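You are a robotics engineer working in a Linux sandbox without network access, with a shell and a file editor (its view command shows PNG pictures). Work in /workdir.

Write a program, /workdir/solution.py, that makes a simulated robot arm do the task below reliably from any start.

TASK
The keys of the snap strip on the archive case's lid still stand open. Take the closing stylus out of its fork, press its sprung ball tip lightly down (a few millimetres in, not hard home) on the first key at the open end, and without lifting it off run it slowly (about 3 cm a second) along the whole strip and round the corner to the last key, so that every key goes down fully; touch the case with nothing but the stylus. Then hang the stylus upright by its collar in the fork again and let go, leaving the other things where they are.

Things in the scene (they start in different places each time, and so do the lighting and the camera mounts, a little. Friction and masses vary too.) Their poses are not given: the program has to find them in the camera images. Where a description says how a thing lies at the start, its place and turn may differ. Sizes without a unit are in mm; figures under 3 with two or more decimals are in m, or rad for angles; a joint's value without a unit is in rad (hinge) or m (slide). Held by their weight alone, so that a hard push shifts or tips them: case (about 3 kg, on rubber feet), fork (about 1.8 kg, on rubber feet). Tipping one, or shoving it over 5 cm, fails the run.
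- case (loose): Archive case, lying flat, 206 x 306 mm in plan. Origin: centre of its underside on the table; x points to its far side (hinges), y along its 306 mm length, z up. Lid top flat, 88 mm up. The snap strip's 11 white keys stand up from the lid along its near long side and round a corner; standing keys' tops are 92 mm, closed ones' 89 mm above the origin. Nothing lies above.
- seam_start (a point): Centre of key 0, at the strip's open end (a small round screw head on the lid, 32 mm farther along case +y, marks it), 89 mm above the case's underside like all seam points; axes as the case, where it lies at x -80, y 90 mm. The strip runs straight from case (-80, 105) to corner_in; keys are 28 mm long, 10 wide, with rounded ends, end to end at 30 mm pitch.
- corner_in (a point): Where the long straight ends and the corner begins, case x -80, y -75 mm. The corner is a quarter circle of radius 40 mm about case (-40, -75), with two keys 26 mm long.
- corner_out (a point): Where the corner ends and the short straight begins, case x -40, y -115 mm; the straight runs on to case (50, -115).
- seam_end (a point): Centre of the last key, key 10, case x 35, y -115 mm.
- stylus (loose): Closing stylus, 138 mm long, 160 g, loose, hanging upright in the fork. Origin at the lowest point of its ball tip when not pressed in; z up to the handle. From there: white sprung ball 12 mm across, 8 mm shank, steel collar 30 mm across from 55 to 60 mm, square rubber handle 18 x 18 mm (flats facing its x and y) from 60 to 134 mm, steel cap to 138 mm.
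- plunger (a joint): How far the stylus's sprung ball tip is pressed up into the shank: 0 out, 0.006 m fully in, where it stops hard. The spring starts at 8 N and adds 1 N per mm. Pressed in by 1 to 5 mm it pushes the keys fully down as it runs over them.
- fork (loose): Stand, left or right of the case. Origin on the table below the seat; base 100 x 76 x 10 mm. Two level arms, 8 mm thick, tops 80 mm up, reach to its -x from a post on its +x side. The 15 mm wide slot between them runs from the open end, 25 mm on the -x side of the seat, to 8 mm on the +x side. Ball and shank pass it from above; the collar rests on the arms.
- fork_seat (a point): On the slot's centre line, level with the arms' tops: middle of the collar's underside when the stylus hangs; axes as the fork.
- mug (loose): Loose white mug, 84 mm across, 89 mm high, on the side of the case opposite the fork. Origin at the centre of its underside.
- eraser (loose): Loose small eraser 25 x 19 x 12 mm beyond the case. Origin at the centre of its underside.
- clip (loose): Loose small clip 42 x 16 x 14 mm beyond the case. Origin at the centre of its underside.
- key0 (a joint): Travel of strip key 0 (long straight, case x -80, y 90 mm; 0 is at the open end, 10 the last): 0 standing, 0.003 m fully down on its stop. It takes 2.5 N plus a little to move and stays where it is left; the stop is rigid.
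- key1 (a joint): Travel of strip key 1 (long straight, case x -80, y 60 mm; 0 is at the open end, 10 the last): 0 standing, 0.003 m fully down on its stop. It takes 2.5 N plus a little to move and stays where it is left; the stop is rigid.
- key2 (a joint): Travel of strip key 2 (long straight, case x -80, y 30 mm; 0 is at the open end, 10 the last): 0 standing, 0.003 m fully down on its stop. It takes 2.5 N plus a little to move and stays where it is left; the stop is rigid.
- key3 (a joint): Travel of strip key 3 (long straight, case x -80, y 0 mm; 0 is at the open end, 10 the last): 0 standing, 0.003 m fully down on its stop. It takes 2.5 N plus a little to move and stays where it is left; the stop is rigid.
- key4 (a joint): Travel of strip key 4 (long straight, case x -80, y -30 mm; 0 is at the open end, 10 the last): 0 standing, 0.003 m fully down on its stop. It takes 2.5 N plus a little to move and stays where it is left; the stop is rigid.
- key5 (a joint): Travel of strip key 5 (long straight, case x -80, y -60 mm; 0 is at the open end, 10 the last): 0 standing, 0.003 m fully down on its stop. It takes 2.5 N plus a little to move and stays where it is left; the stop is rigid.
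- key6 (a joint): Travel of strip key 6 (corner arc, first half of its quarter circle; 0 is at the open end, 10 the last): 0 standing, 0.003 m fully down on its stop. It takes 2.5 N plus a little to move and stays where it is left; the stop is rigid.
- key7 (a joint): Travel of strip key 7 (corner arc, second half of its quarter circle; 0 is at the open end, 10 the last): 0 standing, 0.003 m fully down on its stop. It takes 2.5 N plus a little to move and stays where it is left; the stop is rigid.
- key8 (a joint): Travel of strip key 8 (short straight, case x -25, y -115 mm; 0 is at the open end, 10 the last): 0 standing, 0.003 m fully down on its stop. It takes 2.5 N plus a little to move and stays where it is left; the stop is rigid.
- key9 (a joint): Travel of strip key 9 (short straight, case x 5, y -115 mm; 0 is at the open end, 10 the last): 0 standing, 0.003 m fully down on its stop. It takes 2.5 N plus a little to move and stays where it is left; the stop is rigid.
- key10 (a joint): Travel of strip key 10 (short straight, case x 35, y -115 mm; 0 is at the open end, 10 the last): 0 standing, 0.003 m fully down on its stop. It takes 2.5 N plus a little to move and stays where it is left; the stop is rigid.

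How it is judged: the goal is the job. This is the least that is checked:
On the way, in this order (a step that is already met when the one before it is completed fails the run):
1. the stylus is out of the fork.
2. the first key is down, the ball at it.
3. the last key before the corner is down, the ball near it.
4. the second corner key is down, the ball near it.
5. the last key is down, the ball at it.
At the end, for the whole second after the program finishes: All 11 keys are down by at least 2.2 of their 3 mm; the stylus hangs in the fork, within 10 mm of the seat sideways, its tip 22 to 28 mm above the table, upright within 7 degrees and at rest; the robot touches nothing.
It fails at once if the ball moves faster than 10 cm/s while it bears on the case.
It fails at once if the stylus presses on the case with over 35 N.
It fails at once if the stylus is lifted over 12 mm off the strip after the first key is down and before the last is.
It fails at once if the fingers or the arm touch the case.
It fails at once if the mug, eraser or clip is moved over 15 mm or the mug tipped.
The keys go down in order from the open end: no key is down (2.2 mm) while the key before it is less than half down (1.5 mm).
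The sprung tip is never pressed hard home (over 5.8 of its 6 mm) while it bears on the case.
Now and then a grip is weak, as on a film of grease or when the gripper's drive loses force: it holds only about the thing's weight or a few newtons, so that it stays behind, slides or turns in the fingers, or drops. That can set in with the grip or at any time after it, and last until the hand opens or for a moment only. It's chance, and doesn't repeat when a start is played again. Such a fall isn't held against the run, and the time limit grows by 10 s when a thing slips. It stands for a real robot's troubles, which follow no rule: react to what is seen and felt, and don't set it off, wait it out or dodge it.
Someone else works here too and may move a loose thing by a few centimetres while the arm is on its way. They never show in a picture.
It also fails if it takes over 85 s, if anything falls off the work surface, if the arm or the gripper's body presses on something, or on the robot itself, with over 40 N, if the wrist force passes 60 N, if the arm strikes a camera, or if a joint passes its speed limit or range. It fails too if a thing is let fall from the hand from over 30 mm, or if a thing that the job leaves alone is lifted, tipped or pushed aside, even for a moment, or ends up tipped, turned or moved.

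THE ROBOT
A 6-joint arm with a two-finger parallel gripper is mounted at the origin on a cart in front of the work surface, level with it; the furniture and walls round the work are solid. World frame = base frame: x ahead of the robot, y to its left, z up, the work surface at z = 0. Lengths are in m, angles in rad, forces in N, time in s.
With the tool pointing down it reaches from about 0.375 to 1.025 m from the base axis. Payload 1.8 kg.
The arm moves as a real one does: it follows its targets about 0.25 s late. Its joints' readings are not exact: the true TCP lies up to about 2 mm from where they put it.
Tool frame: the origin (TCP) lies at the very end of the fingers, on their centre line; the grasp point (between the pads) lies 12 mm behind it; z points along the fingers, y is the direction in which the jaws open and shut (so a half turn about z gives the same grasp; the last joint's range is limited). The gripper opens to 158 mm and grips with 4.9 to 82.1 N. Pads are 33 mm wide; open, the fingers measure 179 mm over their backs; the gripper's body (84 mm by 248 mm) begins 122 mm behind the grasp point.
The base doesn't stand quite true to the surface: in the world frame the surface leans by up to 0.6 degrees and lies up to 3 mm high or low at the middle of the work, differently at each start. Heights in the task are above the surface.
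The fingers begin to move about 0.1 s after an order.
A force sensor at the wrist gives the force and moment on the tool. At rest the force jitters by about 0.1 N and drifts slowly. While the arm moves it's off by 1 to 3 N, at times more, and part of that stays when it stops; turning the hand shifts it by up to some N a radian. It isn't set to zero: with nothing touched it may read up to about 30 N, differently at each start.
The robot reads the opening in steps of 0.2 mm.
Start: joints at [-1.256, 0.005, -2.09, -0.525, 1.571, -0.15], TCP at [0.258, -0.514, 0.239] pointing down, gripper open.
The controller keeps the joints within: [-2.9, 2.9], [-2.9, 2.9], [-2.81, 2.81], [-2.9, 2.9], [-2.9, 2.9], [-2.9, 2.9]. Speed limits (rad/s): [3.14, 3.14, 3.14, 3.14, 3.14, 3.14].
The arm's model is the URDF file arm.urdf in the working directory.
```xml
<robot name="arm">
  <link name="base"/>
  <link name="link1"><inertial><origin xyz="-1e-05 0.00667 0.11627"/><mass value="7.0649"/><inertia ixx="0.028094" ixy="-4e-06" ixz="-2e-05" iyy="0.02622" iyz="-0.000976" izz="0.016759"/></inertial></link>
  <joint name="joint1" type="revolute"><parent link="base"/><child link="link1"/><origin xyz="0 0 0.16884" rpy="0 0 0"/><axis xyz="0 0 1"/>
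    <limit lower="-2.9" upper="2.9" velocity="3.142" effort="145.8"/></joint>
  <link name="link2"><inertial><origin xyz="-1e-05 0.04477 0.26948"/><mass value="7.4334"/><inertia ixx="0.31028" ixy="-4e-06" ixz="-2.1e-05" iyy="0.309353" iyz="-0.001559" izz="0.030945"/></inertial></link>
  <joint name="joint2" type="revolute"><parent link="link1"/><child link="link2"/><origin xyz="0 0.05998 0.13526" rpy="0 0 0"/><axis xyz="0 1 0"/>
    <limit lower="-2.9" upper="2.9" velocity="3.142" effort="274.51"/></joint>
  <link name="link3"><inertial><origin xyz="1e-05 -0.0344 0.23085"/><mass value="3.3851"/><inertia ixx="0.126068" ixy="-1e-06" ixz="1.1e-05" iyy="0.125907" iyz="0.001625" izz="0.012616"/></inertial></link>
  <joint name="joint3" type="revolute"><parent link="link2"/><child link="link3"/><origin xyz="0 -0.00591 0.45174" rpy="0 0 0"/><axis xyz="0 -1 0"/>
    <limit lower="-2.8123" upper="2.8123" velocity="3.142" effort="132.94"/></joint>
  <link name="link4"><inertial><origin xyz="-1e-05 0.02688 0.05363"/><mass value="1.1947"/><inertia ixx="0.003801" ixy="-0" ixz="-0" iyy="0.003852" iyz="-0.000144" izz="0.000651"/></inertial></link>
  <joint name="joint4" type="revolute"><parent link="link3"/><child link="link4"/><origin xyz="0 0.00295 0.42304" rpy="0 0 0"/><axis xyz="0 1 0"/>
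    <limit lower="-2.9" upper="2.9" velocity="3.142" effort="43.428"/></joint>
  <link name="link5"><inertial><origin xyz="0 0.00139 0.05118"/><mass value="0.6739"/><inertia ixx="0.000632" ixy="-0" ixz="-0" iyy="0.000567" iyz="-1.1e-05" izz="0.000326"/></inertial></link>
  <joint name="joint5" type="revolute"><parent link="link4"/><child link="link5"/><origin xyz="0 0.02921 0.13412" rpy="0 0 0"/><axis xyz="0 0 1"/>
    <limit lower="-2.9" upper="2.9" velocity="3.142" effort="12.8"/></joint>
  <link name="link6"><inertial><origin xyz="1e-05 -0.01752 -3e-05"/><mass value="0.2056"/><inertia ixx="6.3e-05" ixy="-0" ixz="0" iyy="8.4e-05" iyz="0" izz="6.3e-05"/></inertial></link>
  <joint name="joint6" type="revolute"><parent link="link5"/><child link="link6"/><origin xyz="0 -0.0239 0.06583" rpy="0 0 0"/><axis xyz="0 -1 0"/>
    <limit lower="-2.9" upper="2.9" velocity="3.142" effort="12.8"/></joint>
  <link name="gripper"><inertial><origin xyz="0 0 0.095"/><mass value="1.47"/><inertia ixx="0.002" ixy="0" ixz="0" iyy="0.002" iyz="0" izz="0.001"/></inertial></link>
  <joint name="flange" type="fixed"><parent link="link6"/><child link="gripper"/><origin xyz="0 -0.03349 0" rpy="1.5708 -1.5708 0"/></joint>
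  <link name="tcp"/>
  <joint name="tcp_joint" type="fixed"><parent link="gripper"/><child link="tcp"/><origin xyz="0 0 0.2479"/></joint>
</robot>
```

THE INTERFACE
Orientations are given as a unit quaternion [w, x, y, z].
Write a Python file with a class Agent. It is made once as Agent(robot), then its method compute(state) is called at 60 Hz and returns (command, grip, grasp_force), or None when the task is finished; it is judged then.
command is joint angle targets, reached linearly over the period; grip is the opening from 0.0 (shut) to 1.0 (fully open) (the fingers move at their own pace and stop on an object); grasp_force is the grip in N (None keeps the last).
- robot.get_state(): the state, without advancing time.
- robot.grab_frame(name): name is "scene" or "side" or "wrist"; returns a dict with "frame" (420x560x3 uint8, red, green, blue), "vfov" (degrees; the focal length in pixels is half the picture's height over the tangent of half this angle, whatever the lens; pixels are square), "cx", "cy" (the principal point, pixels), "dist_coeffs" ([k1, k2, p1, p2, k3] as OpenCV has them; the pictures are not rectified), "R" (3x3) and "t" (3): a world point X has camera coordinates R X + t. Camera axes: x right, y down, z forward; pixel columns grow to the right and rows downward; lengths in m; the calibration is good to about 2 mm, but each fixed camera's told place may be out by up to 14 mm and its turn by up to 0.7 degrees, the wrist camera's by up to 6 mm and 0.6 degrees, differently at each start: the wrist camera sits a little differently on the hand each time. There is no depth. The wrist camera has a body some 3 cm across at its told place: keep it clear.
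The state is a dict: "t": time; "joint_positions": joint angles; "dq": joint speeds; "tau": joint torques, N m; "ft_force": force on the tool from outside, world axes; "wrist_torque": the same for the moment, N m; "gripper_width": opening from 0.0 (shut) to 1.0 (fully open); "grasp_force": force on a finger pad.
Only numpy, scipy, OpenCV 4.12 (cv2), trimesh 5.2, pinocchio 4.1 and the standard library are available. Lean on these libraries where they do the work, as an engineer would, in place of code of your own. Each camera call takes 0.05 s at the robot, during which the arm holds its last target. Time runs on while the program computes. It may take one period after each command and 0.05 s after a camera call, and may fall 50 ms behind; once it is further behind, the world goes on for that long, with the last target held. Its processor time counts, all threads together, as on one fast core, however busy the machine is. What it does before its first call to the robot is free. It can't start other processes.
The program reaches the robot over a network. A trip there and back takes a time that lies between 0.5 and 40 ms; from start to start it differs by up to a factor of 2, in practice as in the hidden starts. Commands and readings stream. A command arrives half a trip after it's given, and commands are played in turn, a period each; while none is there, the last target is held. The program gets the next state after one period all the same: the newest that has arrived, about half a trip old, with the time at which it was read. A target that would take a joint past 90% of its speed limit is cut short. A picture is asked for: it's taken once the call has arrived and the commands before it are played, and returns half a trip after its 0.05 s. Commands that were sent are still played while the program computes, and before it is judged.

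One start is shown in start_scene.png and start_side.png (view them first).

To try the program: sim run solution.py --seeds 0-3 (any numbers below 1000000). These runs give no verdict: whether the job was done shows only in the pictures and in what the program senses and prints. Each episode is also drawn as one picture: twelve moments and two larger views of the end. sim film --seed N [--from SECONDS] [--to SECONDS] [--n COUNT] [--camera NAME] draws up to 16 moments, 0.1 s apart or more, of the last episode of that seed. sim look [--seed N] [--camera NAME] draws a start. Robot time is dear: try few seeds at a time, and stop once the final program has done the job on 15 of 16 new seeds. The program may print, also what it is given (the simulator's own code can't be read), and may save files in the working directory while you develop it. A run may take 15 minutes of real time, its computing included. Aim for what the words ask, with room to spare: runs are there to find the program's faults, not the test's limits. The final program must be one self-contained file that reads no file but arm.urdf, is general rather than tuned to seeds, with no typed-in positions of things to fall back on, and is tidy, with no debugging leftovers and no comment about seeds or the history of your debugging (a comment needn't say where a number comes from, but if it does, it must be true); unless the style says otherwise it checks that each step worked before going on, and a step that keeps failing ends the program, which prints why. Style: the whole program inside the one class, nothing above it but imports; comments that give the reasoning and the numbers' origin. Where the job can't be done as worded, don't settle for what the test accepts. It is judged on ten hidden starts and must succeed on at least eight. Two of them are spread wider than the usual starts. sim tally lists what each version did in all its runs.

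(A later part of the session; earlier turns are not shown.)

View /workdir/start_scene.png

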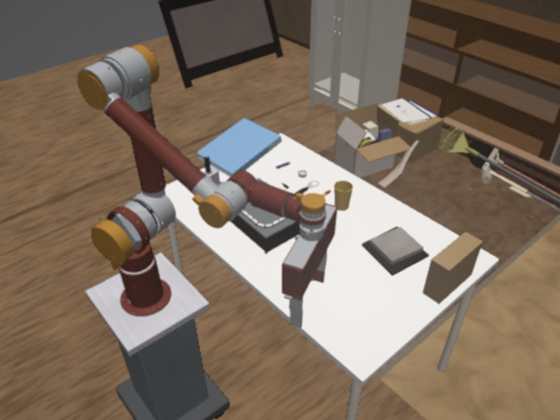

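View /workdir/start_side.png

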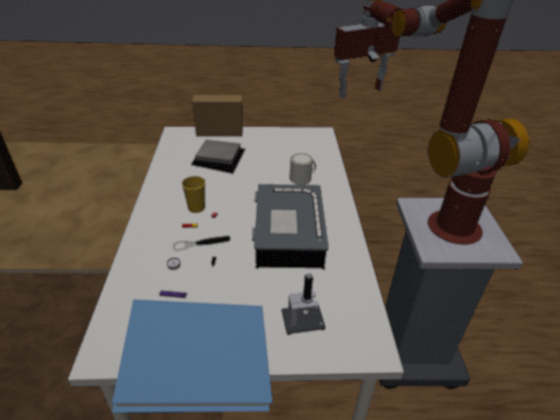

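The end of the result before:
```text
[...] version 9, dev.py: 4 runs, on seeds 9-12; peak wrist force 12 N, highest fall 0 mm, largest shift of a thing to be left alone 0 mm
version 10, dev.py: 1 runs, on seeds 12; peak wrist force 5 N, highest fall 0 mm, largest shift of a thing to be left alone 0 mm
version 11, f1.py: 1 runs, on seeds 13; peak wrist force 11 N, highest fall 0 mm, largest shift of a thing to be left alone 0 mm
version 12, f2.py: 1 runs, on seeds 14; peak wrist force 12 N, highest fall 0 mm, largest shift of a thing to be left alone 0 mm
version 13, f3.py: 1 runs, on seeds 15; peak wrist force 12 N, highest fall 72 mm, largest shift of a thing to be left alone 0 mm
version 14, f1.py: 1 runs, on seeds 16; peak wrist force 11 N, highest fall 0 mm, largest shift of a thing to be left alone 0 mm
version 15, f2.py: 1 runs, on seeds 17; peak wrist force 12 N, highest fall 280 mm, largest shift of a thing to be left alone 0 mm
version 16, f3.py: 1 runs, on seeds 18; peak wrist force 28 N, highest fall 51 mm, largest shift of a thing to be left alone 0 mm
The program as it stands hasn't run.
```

```bash
cd /workdir && cat -n solution.py | sed -n '630,648p;896,1000p'
```

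```text
   630	            if self.fork is None:
   631	                yield from self.move(self.pose(*(self.case[:2, 3] + (ahead, aside)), 0.32) @ self.DOWN, speed=0.3)
   632	                self.fork = self.find_fork(self.look())
   633	        if self.fork is None:
   634	            raise self.Stop("the fork is not in sight")
   635	
   636	    def locate_fork(self):
   637	        """Finds the fork afresh, since it may have been moved; backs off for a better view if need be."""
   638	        for _ in range(3):
   639	            view = self.look()
   640	            fork = self.find_fork(view)
   641	            if fork is not None:
   642	                self.fork = fork
   643	                return view
   644	            yield from self.rise(0.08, settle=False)
   645	            yield from self.move(self.pose(*(-0.02 * self.fork[:3, 0])) @ self.target)
   646	        raise self.Stop("the fork is no longer in sight")
   647	
   648	    # -------------------------------------------------------------------------------- step 2: taking the stylus
   896	        return felt
   897	
   898	    def enter_fork(self):
   899	        """Brings the shank in by the slot's open end, with the collar 12 mm over the arms."""
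   900	        for _ in range(6):
   901	            self.slipped((yield from self.locate_fork()))
   902	            height = self.hanging_z + 0.012 - self.fork[2, 3]
   903	            mouth = self.fork @ self.pose(-0.045, 0, height)
   904	            off = (self.target @ self.held - mouth)[:3, 3]
   905	            if np.linalg.norm(off) > 0.002:
   906	                if np.linalg.norm(off[:2]) > 0.008:              # the fork has been moved: line up from above it
   907	                    yield from self.clear_the_lid()
   908	                    yield from self.carry(self.pose(z=(self.target @ self.held - mouth)[2, 3]) @ mouth, settle=False)
   909	                yield from self.carry(mouth, speed=0.1, guard=8)
   910	                continue
   911	            outside = self.target
   912	            if (yield from self.carry(self.fork @ self.pose(z=height), speed=0.04, guard=6)):
   913	                view = self.look()
   914	                self.slipped(view)
   915	                fork, _ = self.fit_fork(view, self.fork, hidden=True)
   916	                if fork is not None and np.linalg.norm((fork - view.hand @ self.held)[:2, 3]) < 0.005:
   917	                    return
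   918	            self.say("the stylus is not over its seat; backing out")
   919	            yield from self.move(outside, speed=0.04)
   920	        raise self.Stop("could not bring the stylus into the fork")
   921	
   922	    def hang(self):
   923	        """Hangs the stylus up, lets go and draws back. Returns whether it is then seen hanging at the seat."""
   924	        yield from self.clear_the_lid()
   925	        yield from self.carry(self.fork @ self.pose(-0.045, 0, (self.target @ self.held - self.fork)[2, 3]))
   926	        yield from self.enter_fork()
   927	        # With a weak grip the stylus slides instead of pushing back, and that shows as well that it has landed.
   928	        if not ((yield from self.seat()) or self.slipped(self.look())):
   929	            raise self.Stop("the collar does not meet the fork's arms")
   930	        yield from self.jaws(0.07)
   931	        self.held = None
   932	        yield from self.rise(0.1, speed=0.15)
   933	        stylus = self.fit_hanging((yield from self.locate_fork()))
   934	        return stylus is not None and np.linalg.norm((stylus - self.fork)[:2, 3]) < 0.007 and stylus[2, 2] > np.cos(0.07)
   935	
   936	    def job(self):
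   937	        yield from self.survey()
   938	        yield from self.take()
   939	        try:
   940	            yield from self.close_strip()
   941	        except self.Stop:
   942	            if self.held is not None:           # put the tool away before giving up
   943	                yield from self.lift_off()
   944	                yield from self.hang()
   945	            raise
   946	        if not (yield from self.hang()):
   947	            self.say("the stylus does not hang at its seat; hanging it again")
   948	            yield from self.take()
   949	            if not (yield from self.hang()):
   950	                raise self.Stop("the stylus does not hang properly in the fork")
   951	        self.say("done: all keys are seen down and the stylus hangs in the fork")
```

```bash
cd /workdir && python3 - <<'E'
s=open('solution.py').read()
a='''    def gripping(self):
        return self.state["grasp_force"] > 0.65 * self.GRIP_FORCE
'''
b='''    def gripping(self):
        """Whether the pads bear firmly on the 18 mm handle's flats; a stylus that rolls over prises them apart."""
        return self.state["grasp_force"] > 0.65 * self.GRIP_FORCE and 0.015 < self.width() < 0.0195
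'''
assert a in s; s=s.replace(a,b)
a='''        if not 0.015 < self.width() < 0.0195:
            return False
'''
b='''        if not self.gripping():
            return False
'''
assert a in s; s=s.replace(a,b)
a='''        if held is None:
            return False
        # Sliding'''
b='''        if held is None:                        # an unclear picture proves nothing; the push and the pads still tell
            return False
        # Sliding'''
assert a in s; s=s.replace(a,b)
a='''        return place(p * spread), np.array([good[part == i].sum() / max((part == i).sum(), 8) for i in range(len(parts))])
'''
b='''        support = [good[part == i].sum() / max((part == i).sum(), 8) for i in range(len(parts))]
        return place(p * spread), np.array(support)
'''
assert a in s; s=s.replace(a,b)
a='''        return self.pose(*self.apply(stylus, np.array([0, 0, self.COLLAR_TOP])), rz=self.yaw(self.fork) + turn) @ self.DOWN
'''
b='''        collar = self.apply(stylus, np.array([0, 0, self.COLLAR_TOP]))
        return self.pose(*collar, rz=self.yaw(self.fork) + turn) @ self.DOWN
'''
assert a in s; s=s.replace(a,b)
open('solution.py','w').write(s)
E
awk 'length>120{print FILENAME":"FNR": "length}' solution.py; python3 chk.py
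python3 - <<'E'
import sys; sys.path.insert(0,'/workdir')
from lib import *
for n in (14,15,16,17,18,20,21,23,25):
    try: L=load(n)['log']
    except Exception as e: continue
    t=np.array([l['t'] for l in L]);gf=np.array([l['grasp_force'] for l in L]);o=np.array([l['opening'] for l in L]);w=np.array([l['gripper_width'] for l in L])*158
    k=np.flatnonzero(o<.001)
    if len(k): print(n,[(int(gf[k[0]+i]),round(w[k[0]+i],1)) for i in range(4,34,3)])
E
```

```text
solution.py:859: 121
solution.py:937: 121
undefined set() unused ['compute']
14 [(0, np.float64(24.0)), (0, np.float64(23.6)), (60, np.float64(17.6)), (59, np.float64(17.6)), (59, np.float64(17.6)), (59, np.float64(17.6)), (59, np.float64(17.6)), (59, np.float64(17.6)), (59, np.float64(17.6)), (59, np.float64(17.6))]
15 [(0, np.float64(24.0)), (0, np.float64(23.6)), (60, np.float64(17.6)), (59, np.float64(17.6)), (59, np.float64(17.6)), (59, np.float64(17.6)), (59, np.float64(17.6)), (59, np.float64(17.6)), (59, np.float64(17.6)), (59, np.float64(17.6))]
16 [(0, np.float64(24.0)), (0, np.float64(23.6)), (60, np.float64(17.6)), (59, np.float64(17.6)), (59, np.float64(17.6)), (59, np.float64(17.6)), (59, np.float64(17.6)), (59, np.float64(17.6)), (59, np.float64(17.6)), (59, np.float64(17.6))]
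17 [(0, np.float64(24.0)), (0, np.float64(24.0)), (28, np.float64(17.8)), (60, np.float64(17.6)), (59, np.float64(17.6)), (59, np.float64(17.6)), (59, np.float64(17.6)), (59, np.float64(17.6)), (59, np.float64(17.6)), (59, np.float64(17.6))]
18 [(0, np.float64(24.0)), (0, np.float64(23.6)), (60, np.float64(17.6)), (59, np.float64(17.6)), (59, np.float64(17.6)), (59, np.float64(17.6)), (59, np.float64(17.6)), (59, np.float64(17.6)), (59, np.float64(17.6)), (59, np.float64(17.6))]
20 [(0, np.float64(24.0)), (0, np.float64(23.6)), (60, np.float64(17.6)), (59, np.float64(17.6)), (59, np.float64(17.6)), (59, np.float64(17.6)), (60, np.float64(17.8)), (60, np.float64(17.8)), (60, np.float64(17.6)), (60, np.float64(18.0))]
21 [(0, np.float64(24.0)), (0, np.float64(23.6)), (60, np.float64(17.6)), (60, np.float64(17.6)), (59, np.float64(17.6)), (60, np.float64(17.6)), (60, np.float64(17.6)), (60, np.float64(17.6)), (60, np.float64(17.6)), (60, np.float64(17.6))]
23 [(0, np.float64(24.0)), (0, np.float64(24.0)), (26, np.float64(17.8)), (44, np.float64(17.6)), (44, np.float64(17.6)), (44, np.float64(17.6)), (44, np.float64(17.6)), (44, np.float64(17.6)), (44, np.float64(17.6)), (44, np.float64(17.6))]
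25 [(0, np.float64(24.0)), (0, np.float64(24.0)), (28, np.float64(17.8)), (44, np.float64(17.6)), (44, np.float64(17.6)), (44, np.float64(17.6)), (44, np.float64(17.6)), (44, np.float64(17.6)), (44, np.float64(17.6)), (44, np.float64(17.6))]
```

```bash
cd /workdir && python3 - <<'E'
s=open('solution.py').read()
a='''"""Presses the ball down at s, runs it to the last key and lifts it off, renewing the grip where it gives way."""'''
b='''"""Presses the ball down at s, runs it to the last key and lifts it off; regrips where the grip gives way."""'''
assert a in s; s=s.replace(a,b)
a='''        return stylus is not None and np.linalg.norm((stylus - self.fork)[:2, 3]) < 0.007 and stylus[2, 2] > np.cos(0.07)
'''
b='''        if stylus is None:
            return False
        return np.linalg.norm((stylus - self.fork)[:2, 3]) < 0.007 and stylus[2, 2] > np.cos(0.07)
'''
assert a in s; s=s.replace(a,b)
open('solution.py','w').write(s)
E
python3 chk.py && sim run solution.py --seeds 100-103 | cut -c1-260
```

```text
undefined set() unused ['compute']
seed 100: ran (56.21 s, 1.66 s of it while the program computed)
  peaks (forces smoothed over 0.04 s; joint_speed as a share of its limit): {'wrist_N': 11.48, 'joint_speed': 0.61}
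  printed:
     54.5 s  done: all keys are seen down and the stylus hangs in the fork
seed 101: ran (56.57 s, 1.66 s of it while the program computed)
  peaks (forces smoothed over 0.04 s; joint_speed as a share of its limit): {'wrist_N': 11.44, 'joint_speed': 0.59}
  printed:
     54.9 s  done: all keys are seen down and the stylus hangs in the fork
seed 102: ran (57.43 s, 1.71 s of it while the program computed)
  peaks (forces smoothed over 0.04 s; joint_speed as a share of its limit): {'wrist_N': 10.36, 'joint_speed': 0.63}; upsets: ['case was moved 26 mm at 22.8 s']
  printed:
     55.8 s  done: all keys are seen down and the stylus hangs in the fork
seed 103: ran (64.13 s, 2.32 s of it while the program computed)
  peaks (forces smoothed over 0.04 s; joint_speed as a share of its limit): {'wrist_N': 11.2, 'joint_speed': 0.65}; upsets: ['case was moved 18 mm at 18.4 s']
  printed:
     62.5 s  done: all keys are seen down and the stylus hangs in the fork
seed 100 drawn, picture: /workdir/pics/film_32_100.png
seed 101 drawn, picture: /workdir/pics/film_32_101.png
seed 102 drawn, picture: /workdir/pics/film_32_102.png
seed 103 drawn, picture: /workdir/pics/film_32_103.png
4 run
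```

View /workdir/pics/film_32_100.png

View /workdir/pics/film_32_103.png

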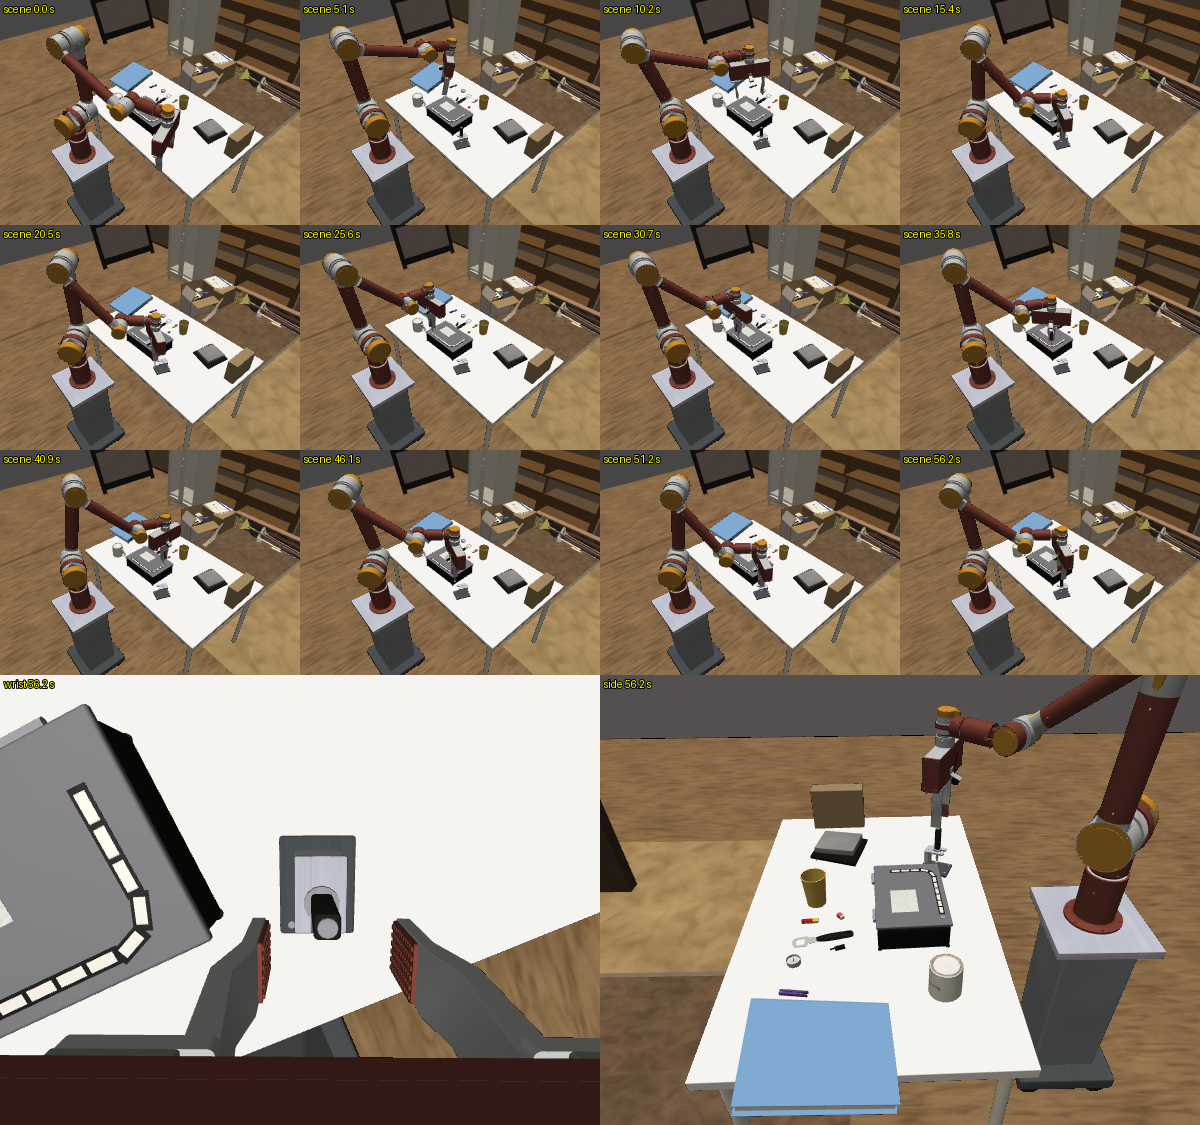

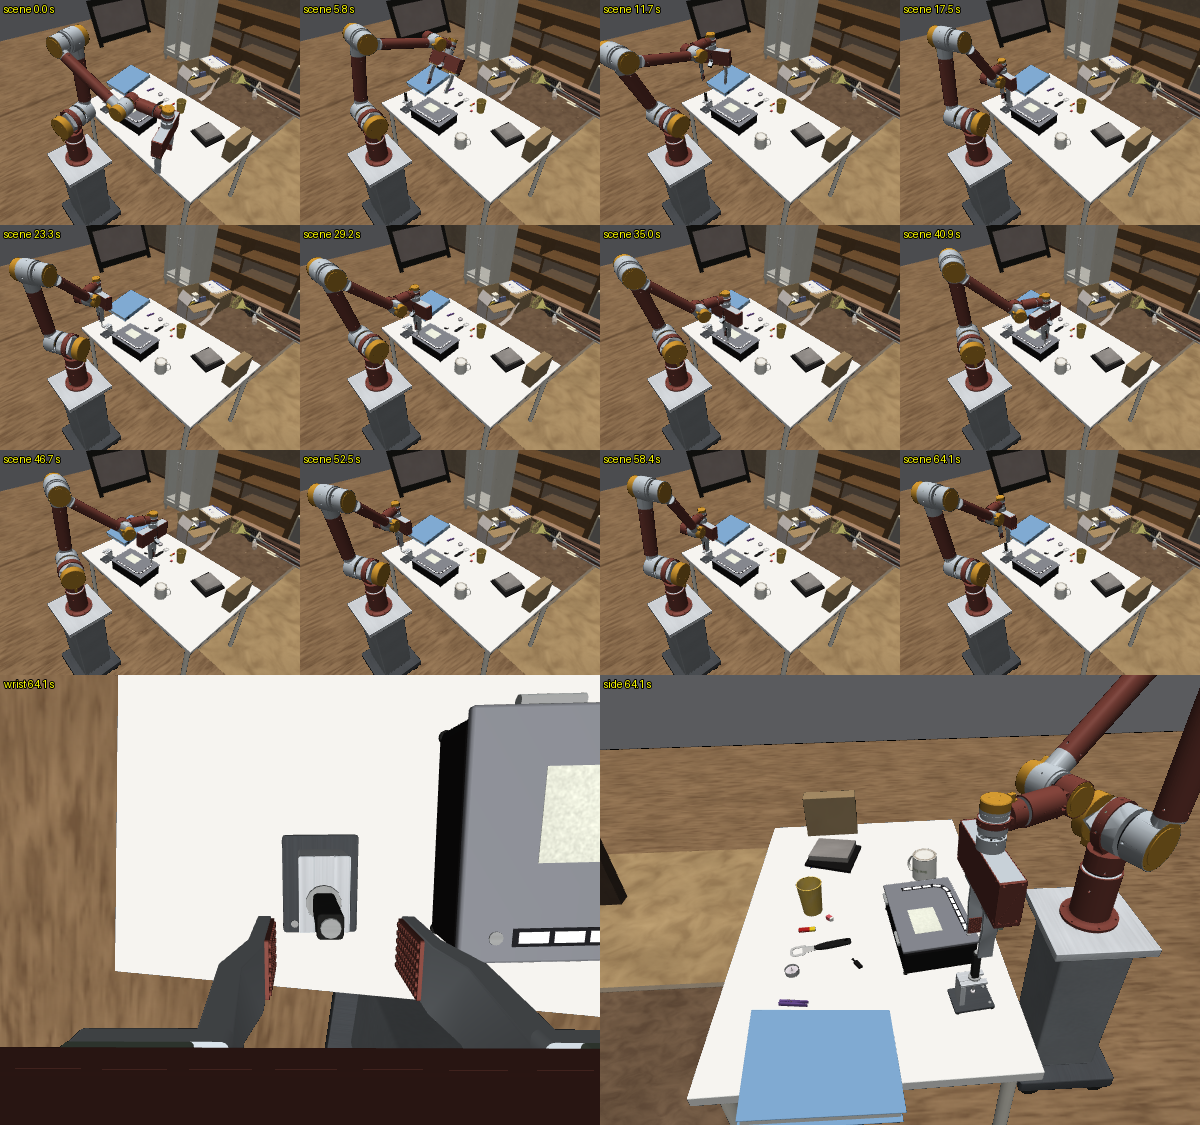

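```bash
cd /workdir && sim run solution.py --seeds 104-107 | cut -c1-260
```

```text
seed 104: ran (58.46 s, 1.89 s of it while the program computed)
  peaks (forces smoothed over 0.04 s; joint_speed as a share of its limit): {'wrist_N': 9.65, 'joint_speed': 0.65}
  printed:
     56.8 s  done: all keys are seen down and the stylus hangs in the fork
seed 105: ran (60.66 s, 1.68 s of it while the program computed)
  peaks (forces smoothed over 0.04 s; joint_speed as a share of its limit): {'wrist_N': 11.92, 'joint_speed': 0.62}; upsets: ['case was moved 29 mm at 25.1 s']
  printed:
     26.1 s  the case has been moved
     59.0 s  done: all keys are seen down and the stylus hangs in the fork
seed 106: ran (56.22 s, 1.65 s of it while the program computed)
  peaks (forces smoothed over 0.04 s; joint_speed as a share of its limit): {'wrist_N': 11.58, 'joint_speed': 0.63}
  printed:
     54.6 s  done: all keys are seen down and the stylus hangs in the fork
seed 107: ran (69.01 s, 1.89 s of it while the program computed)
  peaks (forces smoothed over 0.04 s; joint_speed as a share of its limit): {'wrist_N': 11.86, 'joint_speed': 0.64}
  printed:
     36.6 s  the stylus has slipped in the fingers
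     36.6 s  the grip has given way on the strip
     37.9 s  gripping afresh on the strip
     43.0 s  the stylus has slipped in the fingers
     43.0 s  the grip has given way on the strip
     44.3 s  gripping afresh on the strip
     46.8 s  the grip has given way on the strip
     47.4 s  the stylus has slipped in the fingers
     48.0 s  gripping afresh on the strip
     49.3 s  gripping afresh on the strip
     67.3 s  done: all keys are seen down and the stylus hangs in the fork
seed 104 drawn, picture: /workdir/pics/film_36_104.png
seed 105 drawn, picture: /workdir/pics/film_36_105.png
seed 106 drawn, picture: /workdir/pics/film_36_106.png
seed 107 drawn, picture: /workdir/pics/film_36_107.png
4 run
```

```bash
cd /workdir && sim film --seed 107 --from 34 --to 51 --n 16 --camera wrist; cp pics/film_36_107.png keep107.png; cat pl.py
```

View /workdir/pics/film_36_107.png

```text
picture: /workdir/pics/part_0_107.png
from lib import *
import sys
D=load(int(sys.argv[1]));t0,t1=float(sys.argv[2]),float(sys.argv[3]);L=[l for l in D['log'] if t0<l['t']<t1]
t=np.array([l['t'] for l in L]);g=lambda k:np.array([l[k] for l in L])
F=g('ft_force');F=F-F[:10].mean(0);H=g('hand');M=g('wrist_torque');M=M-M[:10].mean(0)
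Ft=np.einsum('nij,ni->nj',H[:,:3,:3],F)
plot(t,[('Fz',F[:,2]),('Fxy tool',Ft[:,:2]),('M',M),('z cmd/act',np.c_[g('target')[:,2,3],H[:,2,3]]*1e3),('width',np.minimum(g('gripper_width')*158,25)),('gf',g('grasp_force'))])
V=[v for v in D['views'] if t0<v['t']<t1];ims=[]
for n,tt,f in D['raw']:
    if t0<tt<t1:
        im=f['frame'][...,::-1].copy();cv2.putText(im,'%.1f'%tt,(5,410),0,.7,(0,255,0));ims.append(im)
if ims: grid(ims[:16],4)
```

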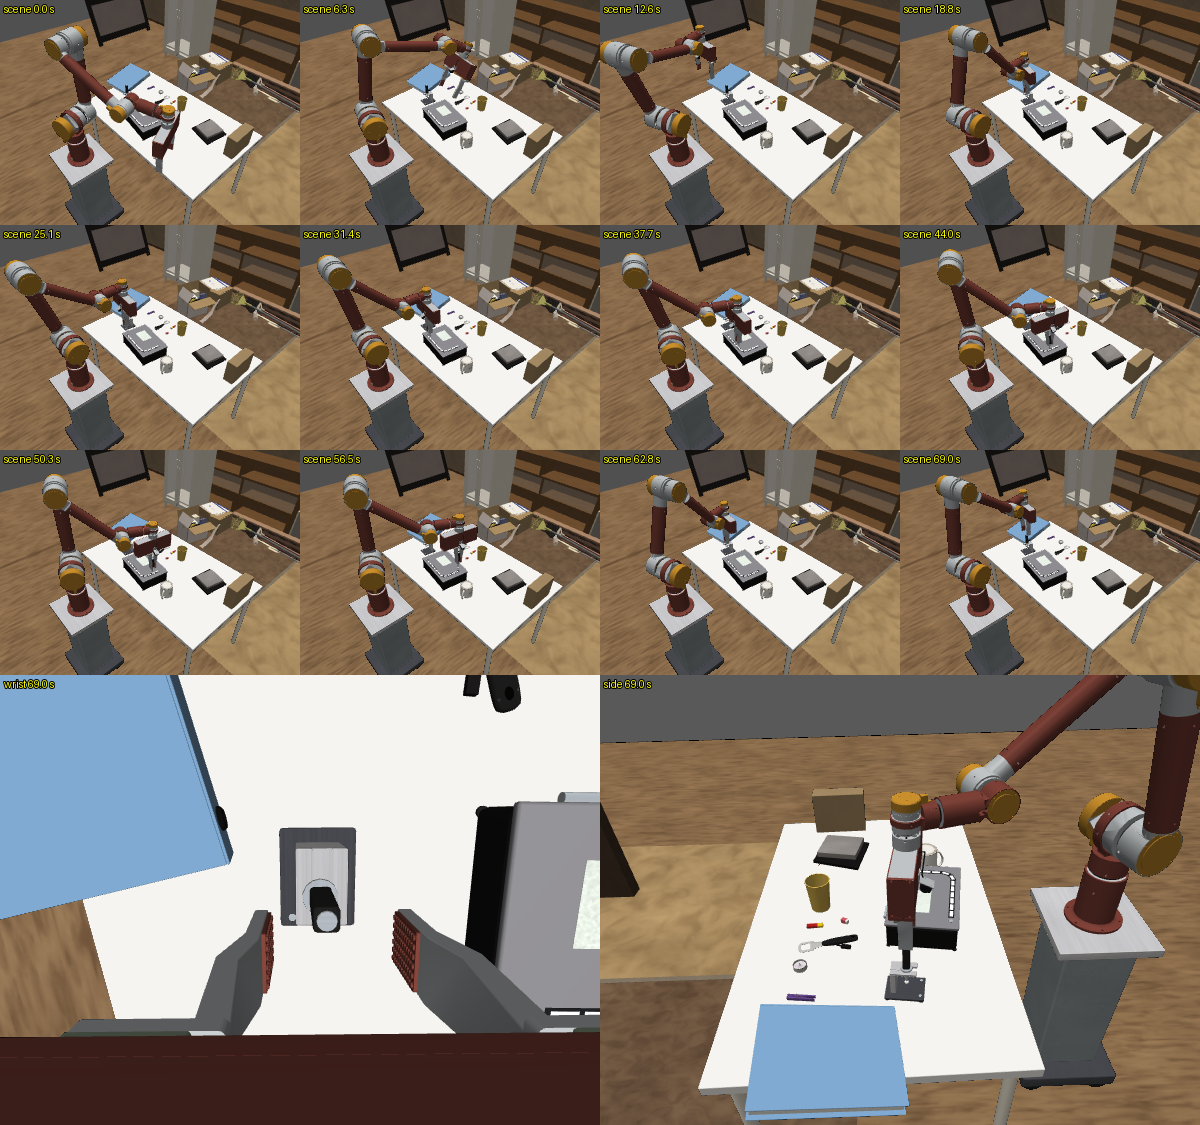

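View /workdir/pics/part_0_107.png

```bash
cd /workdir && cat solution.py tail.py > dev.py && sim run dev.py --seeds 107 | cut -c1-200
```

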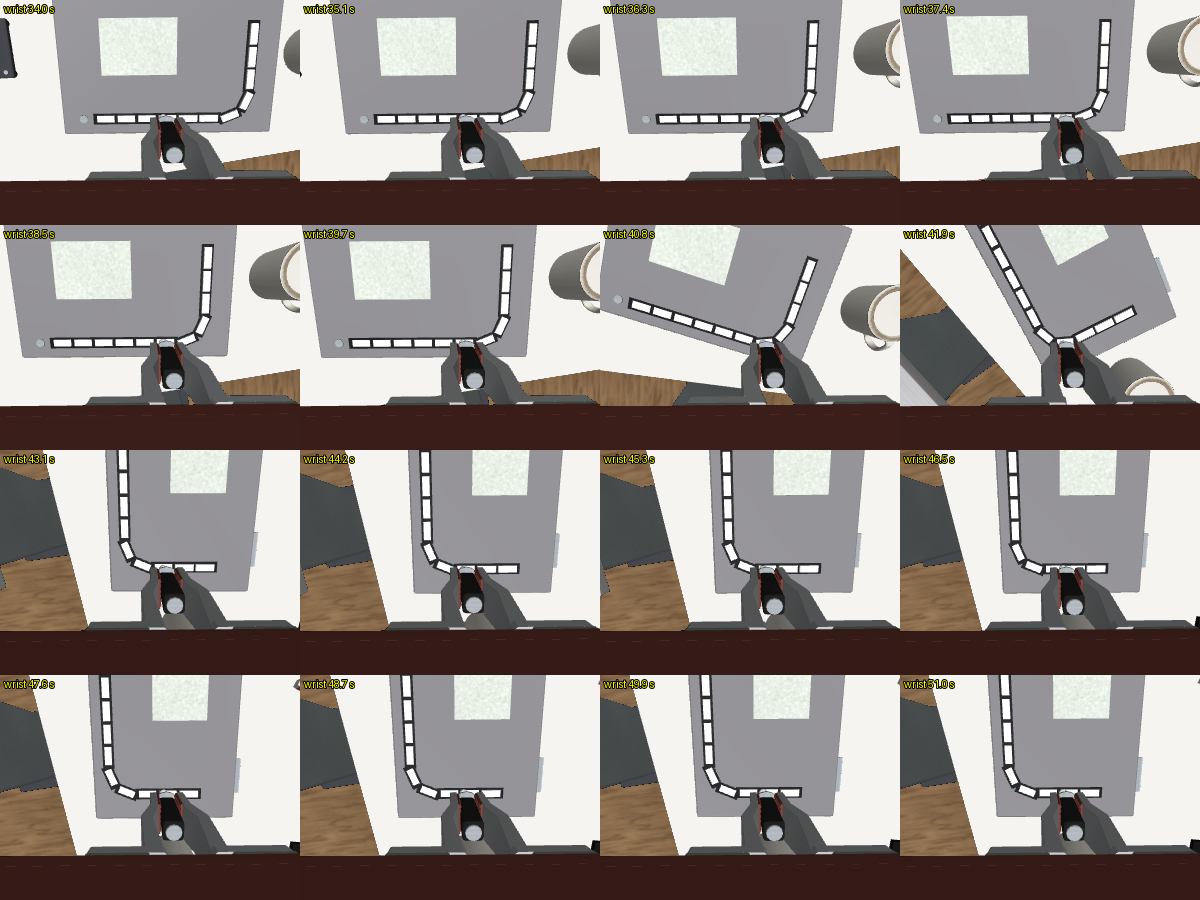

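```text
seed 107: ran (58.87 s, 1.95 s of it while the program computed)
  peaks (forces smoothed over 0.04 s; joint_speed as a share of its limit): {'wrist_N': 11.7, 'joint_speed': 0.65}
  printed:
    d/r026.pkl
     57.1 s  .. hanging [[0.0065, 0.0006], [0.0013, 0.0007]]
     57.1 s  done: all keys are seen down and the stylus hangs in the fork
seed 107 drawn, picture: /workdir/pics/film_37_107.png
1 run
```

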